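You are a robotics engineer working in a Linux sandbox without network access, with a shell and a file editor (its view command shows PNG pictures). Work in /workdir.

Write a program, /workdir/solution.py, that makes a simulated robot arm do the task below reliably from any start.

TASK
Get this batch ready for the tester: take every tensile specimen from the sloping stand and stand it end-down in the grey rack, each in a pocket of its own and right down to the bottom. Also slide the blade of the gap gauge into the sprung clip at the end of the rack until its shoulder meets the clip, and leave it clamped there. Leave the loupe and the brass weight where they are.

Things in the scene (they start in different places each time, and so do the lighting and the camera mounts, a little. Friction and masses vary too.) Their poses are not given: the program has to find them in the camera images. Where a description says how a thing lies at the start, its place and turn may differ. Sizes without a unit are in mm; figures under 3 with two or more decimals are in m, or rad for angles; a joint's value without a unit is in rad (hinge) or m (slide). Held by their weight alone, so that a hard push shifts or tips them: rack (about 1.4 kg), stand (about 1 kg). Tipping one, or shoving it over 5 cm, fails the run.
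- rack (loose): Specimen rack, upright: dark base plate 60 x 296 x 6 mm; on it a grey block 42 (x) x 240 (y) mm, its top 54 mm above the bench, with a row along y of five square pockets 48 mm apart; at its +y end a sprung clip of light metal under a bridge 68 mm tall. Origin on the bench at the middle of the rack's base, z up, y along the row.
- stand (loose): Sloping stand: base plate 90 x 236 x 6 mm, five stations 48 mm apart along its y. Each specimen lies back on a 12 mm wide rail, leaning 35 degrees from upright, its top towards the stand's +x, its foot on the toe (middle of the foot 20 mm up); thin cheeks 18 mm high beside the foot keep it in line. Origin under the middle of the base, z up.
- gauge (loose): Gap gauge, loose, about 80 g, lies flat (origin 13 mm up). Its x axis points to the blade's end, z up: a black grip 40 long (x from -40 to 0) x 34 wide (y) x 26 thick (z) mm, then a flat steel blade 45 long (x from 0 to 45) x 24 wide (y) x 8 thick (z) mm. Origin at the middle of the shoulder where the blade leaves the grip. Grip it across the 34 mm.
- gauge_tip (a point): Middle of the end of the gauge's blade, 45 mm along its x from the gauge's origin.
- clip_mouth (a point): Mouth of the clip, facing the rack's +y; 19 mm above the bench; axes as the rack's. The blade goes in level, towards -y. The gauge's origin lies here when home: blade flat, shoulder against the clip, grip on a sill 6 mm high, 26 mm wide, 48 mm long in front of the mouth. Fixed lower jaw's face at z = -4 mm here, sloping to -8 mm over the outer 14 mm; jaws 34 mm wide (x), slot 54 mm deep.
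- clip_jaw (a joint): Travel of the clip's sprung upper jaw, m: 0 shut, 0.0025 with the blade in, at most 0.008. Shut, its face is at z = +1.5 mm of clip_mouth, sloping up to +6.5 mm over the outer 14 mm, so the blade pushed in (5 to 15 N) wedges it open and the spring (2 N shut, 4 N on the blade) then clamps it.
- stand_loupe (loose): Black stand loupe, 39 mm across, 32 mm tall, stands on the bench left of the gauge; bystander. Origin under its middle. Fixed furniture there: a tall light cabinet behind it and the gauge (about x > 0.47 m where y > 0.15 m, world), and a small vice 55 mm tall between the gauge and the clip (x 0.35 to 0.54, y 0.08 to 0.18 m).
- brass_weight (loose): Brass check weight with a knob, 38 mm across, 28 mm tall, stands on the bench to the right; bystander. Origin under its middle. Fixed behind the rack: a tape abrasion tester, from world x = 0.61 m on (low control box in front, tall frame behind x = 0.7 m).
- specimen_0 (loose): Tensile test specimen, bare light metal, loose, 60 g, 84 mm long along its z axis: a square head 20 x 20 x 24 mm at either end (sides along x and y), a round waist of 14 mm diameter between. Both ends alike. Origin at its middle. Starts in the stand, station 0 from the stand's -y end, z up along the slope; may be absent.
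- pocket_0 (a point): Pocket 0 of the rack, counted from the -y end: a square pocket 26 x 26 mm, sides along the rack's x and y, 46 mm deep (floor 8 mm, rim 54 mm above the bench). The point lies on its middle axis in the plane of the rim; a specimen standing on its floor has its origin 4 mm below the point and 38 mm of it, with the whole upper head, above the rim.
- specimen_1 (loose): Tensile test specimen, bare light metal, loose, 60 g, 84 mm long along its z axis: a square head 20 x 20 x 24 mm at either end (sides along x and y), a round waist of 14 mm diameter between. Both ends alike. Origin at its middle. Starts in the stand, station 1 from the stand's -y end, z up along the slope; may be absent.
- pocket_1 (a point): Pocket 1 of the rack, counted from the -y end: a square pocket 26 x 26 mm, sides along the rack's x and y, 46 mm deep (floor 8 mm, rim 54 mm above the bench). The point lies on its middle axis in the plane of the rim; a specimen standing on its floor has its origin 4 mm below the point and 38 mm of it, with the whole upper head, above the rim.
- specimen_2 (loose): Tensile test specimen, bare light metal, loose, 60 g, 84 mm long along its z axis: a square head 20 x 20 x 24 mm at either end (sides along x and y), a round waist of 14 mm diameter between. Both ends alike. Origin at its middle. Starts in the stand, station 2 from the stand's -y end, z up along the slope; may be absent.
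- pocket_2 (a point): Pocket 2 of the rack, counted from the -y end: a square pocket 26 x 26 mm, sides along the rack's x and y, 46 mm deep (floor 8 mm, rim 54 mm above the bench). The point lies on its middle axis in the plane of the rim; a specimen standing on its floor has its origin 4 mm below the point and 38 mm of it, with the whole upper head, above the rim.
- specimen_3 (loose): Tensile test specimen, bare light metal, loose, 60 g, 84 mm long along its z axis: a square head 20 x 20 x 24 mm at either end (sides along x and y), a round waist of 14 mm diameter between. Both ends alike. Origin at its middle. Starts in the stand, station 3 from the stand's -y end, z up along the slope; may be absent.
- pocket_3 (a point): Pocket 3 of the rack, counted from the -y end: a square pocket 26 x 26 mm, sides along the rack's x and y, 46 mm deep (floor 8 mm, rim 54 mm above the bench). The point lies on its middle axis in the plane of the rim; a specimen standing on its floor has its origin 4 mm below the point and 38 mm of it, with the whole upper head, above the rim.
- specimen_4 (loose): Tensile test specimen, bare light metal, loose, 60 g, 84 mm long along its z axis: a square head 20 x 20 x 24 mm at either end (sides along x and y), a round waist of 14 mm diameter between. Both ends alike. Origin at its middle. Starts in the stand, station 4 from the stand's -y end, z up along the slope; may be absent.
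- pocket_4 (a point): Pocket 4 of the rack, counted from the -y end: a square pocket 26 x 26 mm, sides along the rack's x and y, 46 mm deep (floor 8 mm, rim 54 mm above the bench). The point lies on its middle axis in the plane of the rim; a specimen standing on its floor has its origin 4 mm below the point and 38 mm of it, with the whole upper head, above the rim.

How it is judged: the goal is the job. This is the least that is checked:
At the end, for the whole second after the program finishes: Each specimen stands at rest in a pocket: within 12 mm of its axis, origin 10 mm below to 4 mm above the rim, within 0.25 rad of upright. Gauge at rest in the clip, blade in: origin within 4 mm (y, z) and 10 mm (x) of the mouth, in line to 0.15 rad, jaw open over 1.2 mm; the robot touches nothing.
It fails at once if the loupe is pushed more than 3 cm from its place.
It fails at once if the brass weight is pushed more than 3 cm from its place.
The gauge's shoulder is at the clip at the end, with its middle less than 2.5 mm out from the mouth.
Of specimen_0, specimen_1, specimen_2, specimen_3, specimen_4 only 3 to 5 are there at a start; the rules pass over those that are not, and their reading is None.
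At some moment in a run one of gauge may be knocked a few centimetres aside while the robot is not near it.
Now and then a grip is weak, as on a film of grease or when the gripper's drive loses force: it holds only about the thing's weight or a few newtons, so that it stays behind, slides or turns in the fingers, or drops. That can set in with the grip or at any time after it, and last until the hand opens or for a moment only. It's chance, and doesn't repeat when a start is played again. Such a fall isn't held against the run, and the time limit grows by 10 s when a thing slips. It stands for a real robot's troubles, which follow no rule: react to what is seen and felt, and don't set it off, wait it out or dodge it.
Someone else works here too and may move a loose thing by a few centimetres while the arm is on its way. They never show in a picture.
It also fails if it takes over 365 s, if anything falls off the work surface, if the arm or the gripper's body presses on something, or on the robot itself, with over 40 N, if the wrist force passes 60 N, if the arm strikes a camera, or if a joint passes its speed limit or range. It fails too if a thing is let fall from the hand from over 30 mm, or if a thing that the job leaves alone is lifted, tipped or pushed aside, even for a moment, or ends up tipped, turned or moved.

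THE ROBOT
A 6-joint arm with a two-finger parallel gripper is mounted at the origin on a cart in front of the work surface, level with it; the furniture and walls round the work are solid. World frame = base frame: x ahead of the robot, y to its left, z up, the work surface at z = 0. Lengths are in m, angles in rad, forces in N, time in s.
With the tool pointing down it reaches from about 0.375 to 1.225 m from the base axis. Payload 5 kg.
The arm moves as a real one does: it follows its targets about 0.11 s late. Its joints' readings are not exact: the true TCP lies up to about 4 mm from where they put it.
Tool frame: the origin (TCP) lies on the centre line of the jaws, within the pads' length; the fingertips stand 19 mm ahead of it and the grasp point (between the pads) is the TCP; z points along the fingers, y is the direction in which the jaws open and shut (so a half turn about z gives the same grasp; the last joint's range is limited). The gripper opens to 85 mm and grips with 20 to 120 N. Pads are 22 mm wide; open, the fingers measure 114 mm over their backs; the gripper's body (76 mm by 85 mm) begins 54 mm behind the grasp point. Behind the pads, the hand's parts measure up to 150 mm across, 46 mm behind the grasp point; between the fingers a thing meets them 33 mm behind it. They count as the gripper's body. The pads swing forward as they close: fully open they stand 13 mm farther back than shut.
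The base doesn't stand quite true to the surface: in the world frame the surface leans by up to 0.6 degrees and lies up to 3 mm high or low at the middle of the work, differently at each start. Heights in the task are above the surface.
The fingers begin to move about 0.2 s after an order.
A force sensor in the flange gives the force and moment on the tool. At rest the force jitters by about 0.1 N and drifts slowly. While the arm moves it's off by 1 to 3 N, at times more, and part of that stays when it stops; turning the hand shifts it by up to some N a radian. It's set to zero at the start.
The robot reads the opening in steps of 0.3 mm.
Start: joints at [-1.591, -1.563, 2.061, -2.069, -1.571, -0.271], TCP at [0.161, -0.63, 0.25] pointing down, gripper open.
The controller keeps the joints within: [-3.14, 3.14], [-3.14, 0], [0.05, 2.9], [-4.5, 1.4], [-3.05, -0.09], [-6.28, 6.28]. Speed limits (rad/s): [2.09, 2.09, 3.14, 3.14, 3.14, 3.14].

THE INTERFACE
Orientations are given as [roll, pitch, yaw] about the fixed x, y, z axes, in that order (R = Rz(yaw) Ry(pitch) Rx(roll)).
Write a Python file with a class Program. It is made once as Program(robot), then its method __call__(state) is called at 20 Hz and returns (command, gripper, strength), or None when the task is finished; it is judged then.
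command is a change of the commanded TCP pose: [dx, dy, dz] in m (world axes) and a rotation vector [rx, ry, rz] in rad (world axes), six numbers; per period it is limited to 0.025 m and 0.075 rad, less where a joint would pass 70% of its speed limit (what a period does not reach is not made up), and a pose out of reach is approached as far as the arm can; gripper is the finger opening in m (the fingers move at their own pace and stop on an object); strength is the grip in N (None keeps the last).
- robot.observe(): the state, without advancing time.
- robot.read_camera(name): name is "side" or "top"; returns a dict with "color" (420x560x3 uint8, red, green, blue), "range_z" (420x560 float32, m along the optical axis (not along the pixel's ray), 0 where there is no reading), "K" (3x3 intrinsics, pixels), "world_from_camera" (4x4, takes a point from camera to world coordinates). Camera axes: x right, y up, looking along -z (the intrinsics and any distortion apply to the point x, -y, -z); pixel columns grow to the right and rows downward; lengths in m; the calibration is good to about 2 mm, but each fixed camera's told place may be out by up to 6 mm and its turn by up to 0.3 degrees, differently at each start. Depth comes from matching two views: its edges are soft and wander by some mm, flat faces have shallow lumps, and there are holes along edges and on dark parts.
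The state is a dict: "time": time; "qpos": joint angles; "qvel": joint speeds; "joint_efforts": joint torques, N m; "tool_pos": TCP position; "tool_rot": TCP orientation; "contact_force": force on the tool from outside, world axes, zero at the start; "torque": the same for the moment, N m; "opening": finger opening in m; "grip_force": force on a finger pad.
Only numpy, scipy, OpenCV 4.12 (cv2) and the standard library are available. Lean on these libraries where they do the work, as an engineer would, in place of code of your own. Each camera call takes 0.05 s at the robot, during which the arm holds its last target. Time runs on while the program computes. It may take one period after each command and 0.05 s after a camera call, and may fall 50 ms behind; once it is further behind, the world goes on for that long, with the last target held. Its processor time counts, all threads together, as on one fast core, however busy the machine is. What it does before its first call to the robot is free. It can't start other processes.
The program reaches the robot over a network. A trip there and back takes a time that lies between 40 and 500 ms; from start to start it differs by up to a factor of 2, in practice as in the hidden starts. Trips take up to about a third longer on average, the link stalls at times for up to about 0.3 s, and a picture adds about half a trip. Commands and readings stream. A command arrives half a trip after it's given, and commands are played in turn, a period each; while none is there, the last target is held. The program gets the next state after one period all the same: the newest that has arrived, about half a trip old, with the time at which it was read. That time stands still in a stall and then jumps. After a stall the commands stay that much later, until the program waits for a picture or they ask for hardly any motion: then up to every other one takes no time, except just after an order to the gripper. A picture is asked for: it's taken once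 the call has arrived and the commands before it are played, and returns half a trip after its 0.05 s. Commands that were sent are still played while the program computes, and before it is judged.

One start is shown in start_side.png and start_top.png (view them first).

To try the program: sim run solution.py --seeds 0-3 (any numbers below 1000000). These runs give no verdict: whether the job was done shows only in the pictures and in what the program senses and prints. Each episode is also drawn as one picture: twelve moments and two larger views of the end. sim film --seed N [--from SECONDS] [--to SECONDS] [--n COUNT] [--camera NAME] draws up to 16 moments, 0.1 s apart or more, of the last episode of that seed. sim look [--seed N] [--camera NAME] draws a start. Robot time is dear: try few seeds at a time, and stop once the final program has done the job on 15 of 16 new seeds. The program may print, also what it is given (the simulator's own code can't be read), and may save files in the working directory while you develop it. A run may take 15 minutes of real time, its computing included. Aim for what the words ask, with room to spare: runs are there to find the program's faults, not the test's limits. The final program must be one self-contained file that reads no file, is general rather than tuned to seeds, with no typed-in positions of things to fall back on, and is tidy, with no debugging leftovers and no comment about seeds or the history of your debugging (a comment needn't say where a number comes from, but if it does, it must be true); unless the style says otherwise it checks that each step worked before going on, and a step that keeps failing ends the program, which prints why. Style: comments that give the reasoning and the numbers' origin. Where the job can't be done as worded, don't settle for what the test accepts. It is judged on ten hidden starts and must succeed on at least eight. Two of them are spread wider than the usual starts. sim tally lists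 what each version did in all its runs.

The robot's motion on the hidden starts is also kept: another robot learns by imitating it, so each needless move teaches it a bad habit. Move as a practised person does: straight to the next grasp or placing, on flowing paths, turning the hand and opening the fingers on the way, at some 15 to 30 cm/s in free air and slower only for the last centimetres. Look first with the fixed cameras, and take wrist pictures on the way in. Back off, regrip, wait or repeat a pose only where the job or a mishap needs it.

```bash
cd /workdir; ls -la; sim --help; nproc; python3 -V
```

View /workdir/start_side.png

View /workdir/start_top.png

```text
total 752
drwxr-xr-x  3 agent agent   4096 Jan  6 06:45 .
drwxr-xr-x 23 root  root    4096 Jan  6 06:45 ..
drwxr-xr-x  2 agent agent   4096 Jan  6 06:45 pics
-rw-r--r--  1 agent agent 353254 Jan  1  1970 start_side.png
-rw-r--r--  1 agent agent 399694 Jan  1  1970 start_top.png
usage: sim [-h] {run,look,film,tally} ...

positional arguments:
  {run,look,film,tally}

options:
  -h, --help            show this help message and exit
4
Python 3.13.15
```

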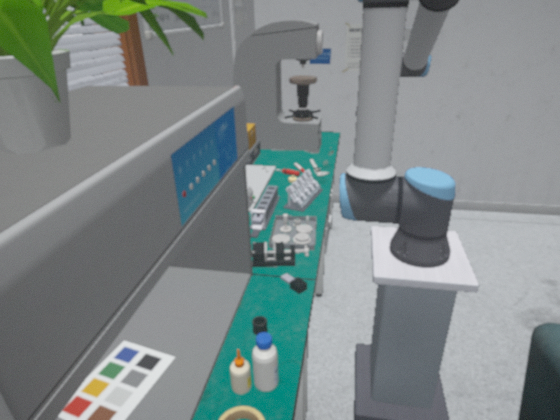

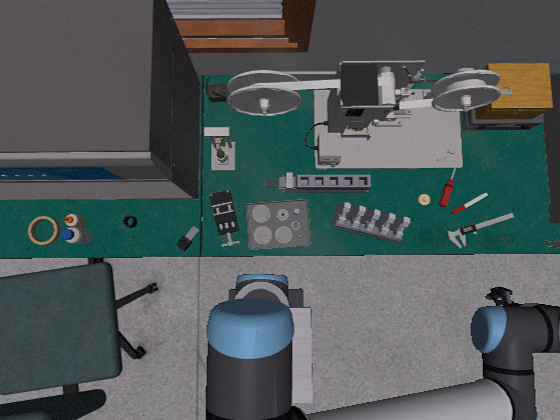

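```bash
cd /workdir; for c in run look film tally; do sim $c --help; done; ls pics; python3 -c "import matplotlib; print(matplotlib.__version__)"; python3 -c "import scipy, numpy; print(scipy.__version__, numpy.__version__)"; pip list 2>/dev/null
```

```text
usage: sim run [-h] [--seeds SEEDS] [--film] program

positional arguments:
  program

options:
  -h, --help     show this help message and exit
  --seeds SEEDS
  --film
usage: sim look [-h] [--seed SEED] [--camera CAMERA]

options:
  -h, --help       show this help message and exit
  --seed SEED
  --camera CAMERA
usage: sim film [-h] [--seed SEED] [--from START] [--to STOP] [--n N]
                [--camera CAMERA]

options:
  -h, --help       show this help message and exit
  --seed SEED
  --from START
  --to STOP
  --n N
  --camera CAMERA
usage: sim tally [-h] [program]

positional arguments:
  program

options:
  -h, --help  show this help message and exit
1.16.1 2.3.5
Traceback (most recent call last):
  File "<string>", line 1, in <module>
    import matplotlib; print(matplotlib.__version__)
    ^^^^^^^^^^^^^^^^^
ModuleNotFoundError: No module named 'matplotlib'
```

```bash
cd /workdir; mkdir -p data; cat > probe.py <<'E'
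import numpy as np, pickle, time, os
class Program:
    def __init__(s, robot):
        s.r=robot
    def __call__(s, st):
        d={'state':st,'top':[],'side':[],'t':[]}
        for i in range(4):
            for c in ('top','side'):
                d[c].append(s.r.read_camera(c)); d['t'].append(s.r.observe()['time'])
        print(st); print(d['t'])
        for c in ('top','side'):
            print(d[c][0].keys()); print(d[c][0]['K'], d[c][0]['world_from_camera'])
        n=len(os.listdir('/workdir/data'))
        pickle.dump(d,open('/workdir/data/p%d.pkl'%n,'wb'))
        return None
E
time sim run probe.py --seeds 0; ls data pics
```

```text
seed 0: ran (4.07 s)
  peaks (forces smoothed over 0.04 s; joint_speed as a share of its limit): {'wrist_N': 0.05, 'joint_speed': 0.0}
  printed:
    {'time': 0.0, 'qpos': array([-1.59100566, -1.56330285,  2.06121039, -2.0687979 , -1.57080064,
           -0.27101454]), 'qvel': array([ 6.46763371e-04, -3.58733352e-04, -5.21861272e-04, -6.29826862e-04,
           -3.20468708e-04,  5.16480682e-05]), 'joint_efforts': array([-1.61427743e-01, -4.17565970e+01, -4.15771812e+01, -4.14429982e+00,
           -6.97630361e-03,  2.18939196e-03]), 'tool_pos': array([ 0.16130725, -0.62967857,  0.25034123]), 'tool_rot': array([ 3.14156332e+00, -8.94589721e-05, -1.31999112e+00]), 'contact_force': array([0., 0., 0.]), 'torque': array([-3.11766288e-05, -4.38665128e-04,  2.65353098e-04]), 'grip_force': 0.0, 'opening': 0.085408}
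    [0.25, 0.6167, 0.9333, 1.3, 1.6417, 2.0083, 2.325, 2.6667]
    dict_keys(['color', 'range_z', 'K', 'world_from_camera'])
    [[409.93525664   0.         276.06096484]
     [  0.         409.93525664 212.4296706 ]
     [  0.           0.           1.        ]] [[ 0.00265079  0.99271263 -0.12047659  0.31594507]
     [-0.99998992  0.00219483 -0.00391719 -0.02454679]
     [-0.00362422  0.12048576  0.99270844  1.3716139 ]
     [ 0.          0.          0.          1.        ]]
    dict_keys(['color', 'range_z', 'K', 'world_from_camera'])
    [[398.98500127   0.         277.97646154]
     [  0.         398.98500127 212.77244925]
     [  0.           0.           1.        ]] [[-0.98573596  0.0668408  -0.15445685  0.2378754 ]
     [-0.16779963 -0.46098573  0.87139856  1.17760928]
     [-0.01295742  0.8848867   0.46562607  0.72002749]
     [ 0.          0.          0.          1.        ]]
1 run
data:
p0.pkl

pics:

real	0m8.061s
user	0m0.020s
sys	0m0.004s
```

```bash
cd /workdir; sim run probe.py --seeds 1-7 | grep -E "seed|\[0\.[0-9]+, "; ls data pics; cat > v.py <<'E'
import pickle,cv2,numpy as np,sys
def pts(f):
    z=f['range_z'];K=f['K'];T=f['world_from_camera']
    v,u=np.mgrid[:420,:560]
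    P=np.stack([(u-K[0,2])/K[0,0]*z,-(v-K[1,2])/K[1,1]*z,-z],-1)
    return P@T[:3,:3].T+T[:3,3]
if __name__=='__main__':
  d=pickle.load(open('data/p%s.pkl'%sys.argv[1],'rb'))
  for c,box in (('top',(150,265,110,450)),('side',(150,340,220,345))):
    f=d[c][0];P=pts(f)
    a,b,e,g=box;s=4
    col=cv2.resize(f['color'][a:b,e:g,::-1],None,fx=s,fy=s,interpolation=cv2.INTER_CUBIC)
    h=cv2.applyColorMap(np.clip((P[...,2]+.01)/.11*255,0,255).astype(np.uint8),cv2.COLORMAP_TURBO);h[f['range_z']==0]=0
    h=cv2.resize(h[a:b,e:g],None,fx=s,fy=s,interpolation=cv2.INTER_NEAREST)
    cv2.imwrite(c+'.png',np.vstack([col,h]) if c=='top' else np.hstack([col,h]))
E
python3 v.py 0
```

View /workdir/top.png

View /workdir/side.png

```text
seed 1: ran (3.52 s)
            1.54469050e-02,  5.06410838e-03]), 'tool_pos': array([ 0.16131195, -0.62968479,  0.25034397]), 'tool_rot': array([ 3.14156262e+00, -9.95654188e-05, -1.32000209e+00]), 'contact_force': array([0., 0., 0.]), 'torque': array([0.00508438, 0.00338939, 0.00191585]), 'grip_force': 0.0, 'opening': 0.085408}
    [0.2, 0.475, 0.7417, 1.0167, 1.2917, 1.5833, 1.8667, 2.1417]
seed 2: ran (4.45 s)
    [0.2833, 0.65, 1.0667, 1.45, 1.875, 2.25, 2.6417, 3.0417]
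seed 3: ran (3.62 s)
    [0.2, 0.4917, 0.7833, 1.075, 1.375, 1.6667, 1.95, 2.2333]
seed 4: ran (3.53 s)
    [0.2083, 0.475, 0.7417, 1.0333, 1.3167, 1.5917, 1.875, 2.1583]
seed 5: ran (4.35 s)
    [0.2667, 0.6333, 1.0167, 1.4083, 1.8083, 2.1667, 2.5417, 2.9417]
seed 6: ran (4.43 s)
    [0.275, 0.6583, 0.95, 1.4667, 1.8417, 2.2333, 2.6167, 3.0]
seed 7: ran (4.67 s)
    [0.3, 0.7167, 1.15, 1.575, 2.0, 2.425, 2.8333, 3.2417]
data:
p0.pkl
p1.pkl
p2.pkl
p3.pkl
p4.pkl
p5.pkl
p6.pkl
p7.pkl

pics:
```

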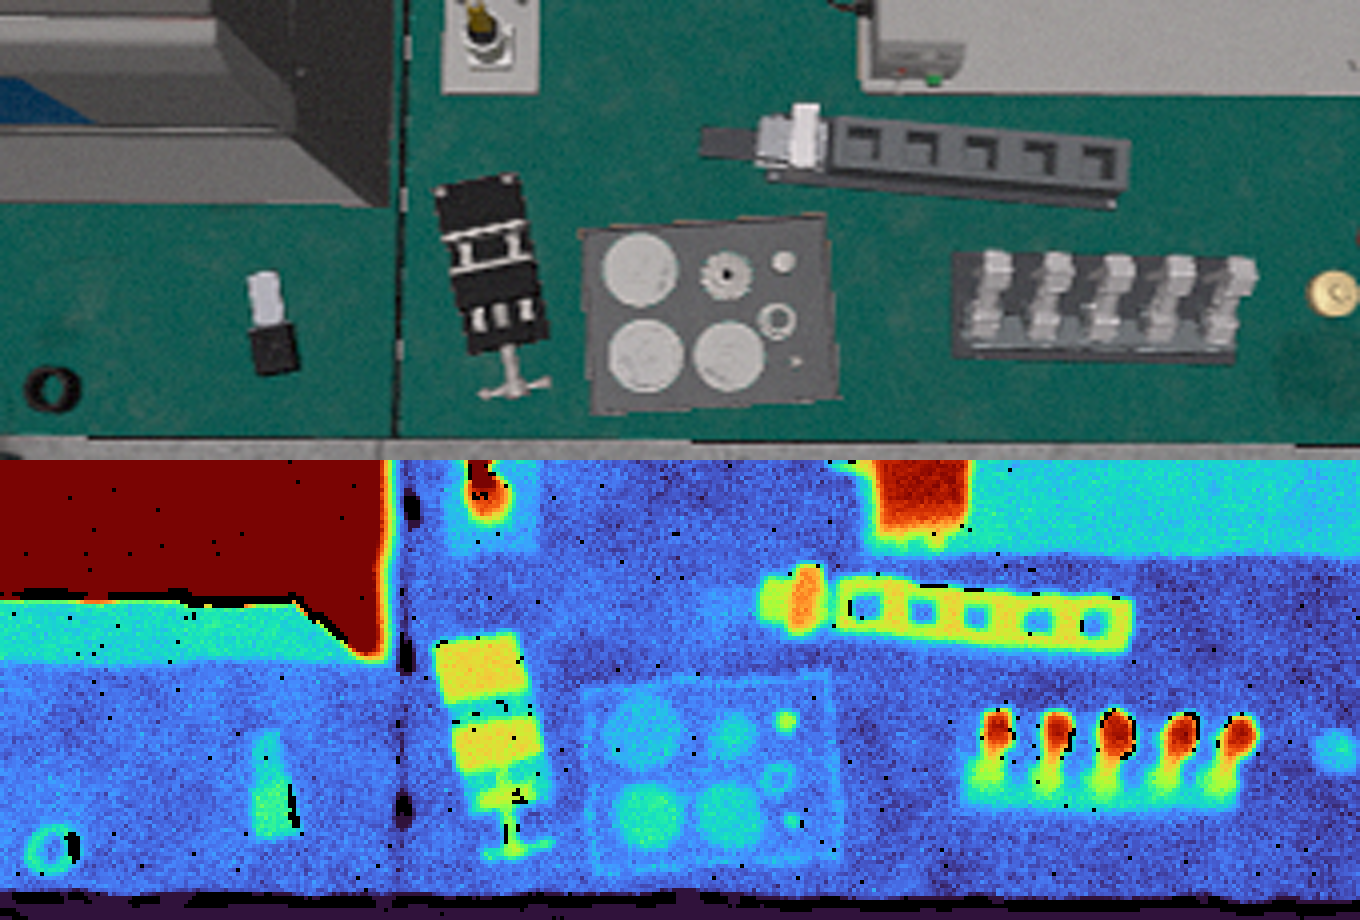

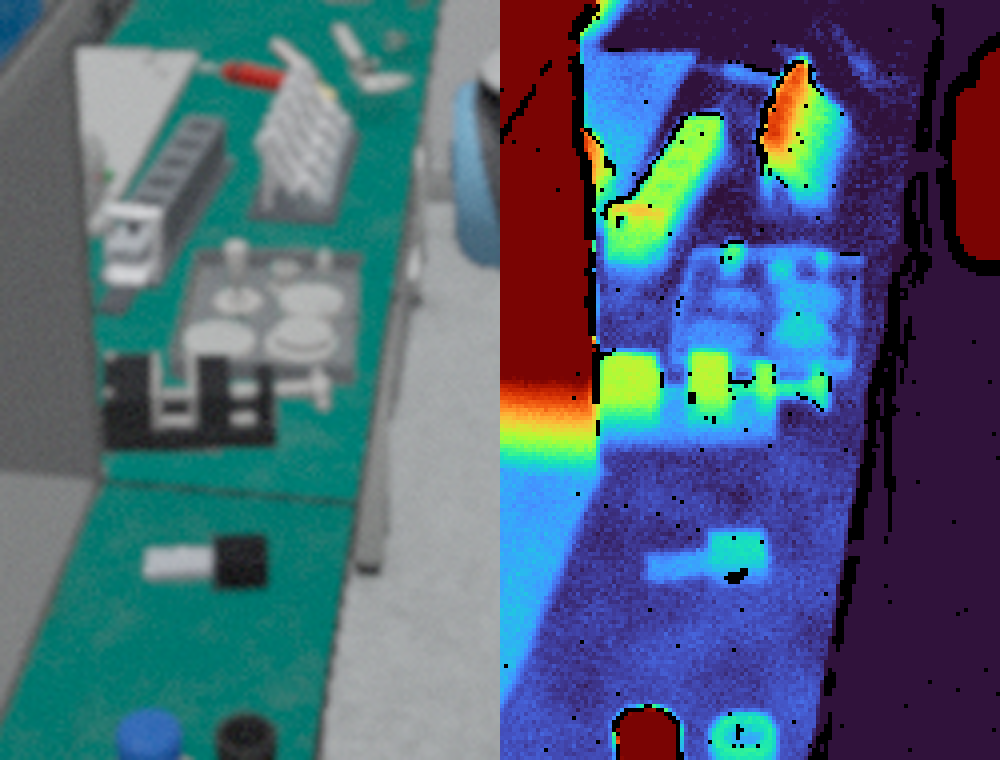

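```bash
cd /workdir; cat > v2.py <<'E'
from v import *
from scipy.interpolate import griddata
rows=[]
for n in range(8):
    d=pickle.load(open('data/p%d.pkl'%n,'rb'))
    f=d['top'][0]
    print(n,f['K'][[0,0,1],[0,2,2]],f['world_from_camera'][:3,3], d['side'][0]['world_from_camera'][:3,3], d['state']['qpos'])
    col=np.mean([g['color'] for g in d['top']],0).astype(np.uint8)
    rows.append(cv2.resize(col[140:275,100:470,::-1],None,fx=2.5,fy=2.5,interpolation=cv2.INTER_CUBIC))
cv2.imwrite('top.png',np.vstack([np.hstack(rows[i:i+2]) for i in range(0,8,2)]))
E
python3 v2.py
```

View /workdir/top.png

```text
0 [409.93525664 276.06096484 212.4296706 ] [ 0.31594507 -0.02454679  1.3716139 ] [0.2378754  1.17760928 0.72002749] [-1.59100566 -1.56330285  2.06121039 -2.0687979  -1.57080064 -0.27101454]
1 [409.93525664 276.06096484 212.4296706 ] [ 0.32678506 -0.02685583  1.36539844] [0.26141703 1.18699235 0.7346542 ] [-1.59099883 -1.56329671  2.06120111 -2.06880469 -1.57079861 -0.27099674]
2 [409.93525664 276.06096484 212.4296706 ] [ 0.30324528 -0.03954484  1.38424174] [0.23017413 1.17699468 0.72438884] [-1.5909962  -1.56329769  2.06119872 -2.06879962 -1.57078959 -0.27100006]
3 [409.93525664 276.06096484 212.4296706 ] [ 0.32537134 -0.02600172  1.36468647] [0.24962994 1.18917103 0.73697653] [-1.59099726 -1.56329645  2.06120348 -2.06879403 -1.57079731 -0.27100075]
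4 [409.93525664 276.06096484 212.4296706 ] [ 0.2993052  -0.04479115  1.39230165] [0.25912495 1.17645533 0.73630492] [-1.59098977 -1.56329648  2.06120539 -2.06879849 -1.57080596 -0.27099096]
5 [409.93525664 276.06096484 212.4296706 ] [ 0.29101644 -0.04079974  1.39144327] [0.26742865 1.17100879 0.72818284] [-1.59099583 -1.56330357  2.06120172 -2.0688096  -1.57079601 -0.27100897]
6 [409.93525664 276.06096484 212.4296706 ] [ 0.30856301 -0.04918778  1.39302261] [0.24566049 1.17448402 0.74203544] [-1.59100622 -1.56330467  2.06120154 -2.06880222 -1.57080835 -0.27099241]
7 [409.93525664 276.06096484 212.4296706 ] [ 0.30983144 -0.02842234  1.36074181] [0.23581283 1.15655164 0.71414054] [-1.59100366 -1.56329624  2.06119999 -2.06881184 -1.57079739 -0.27100698]
```

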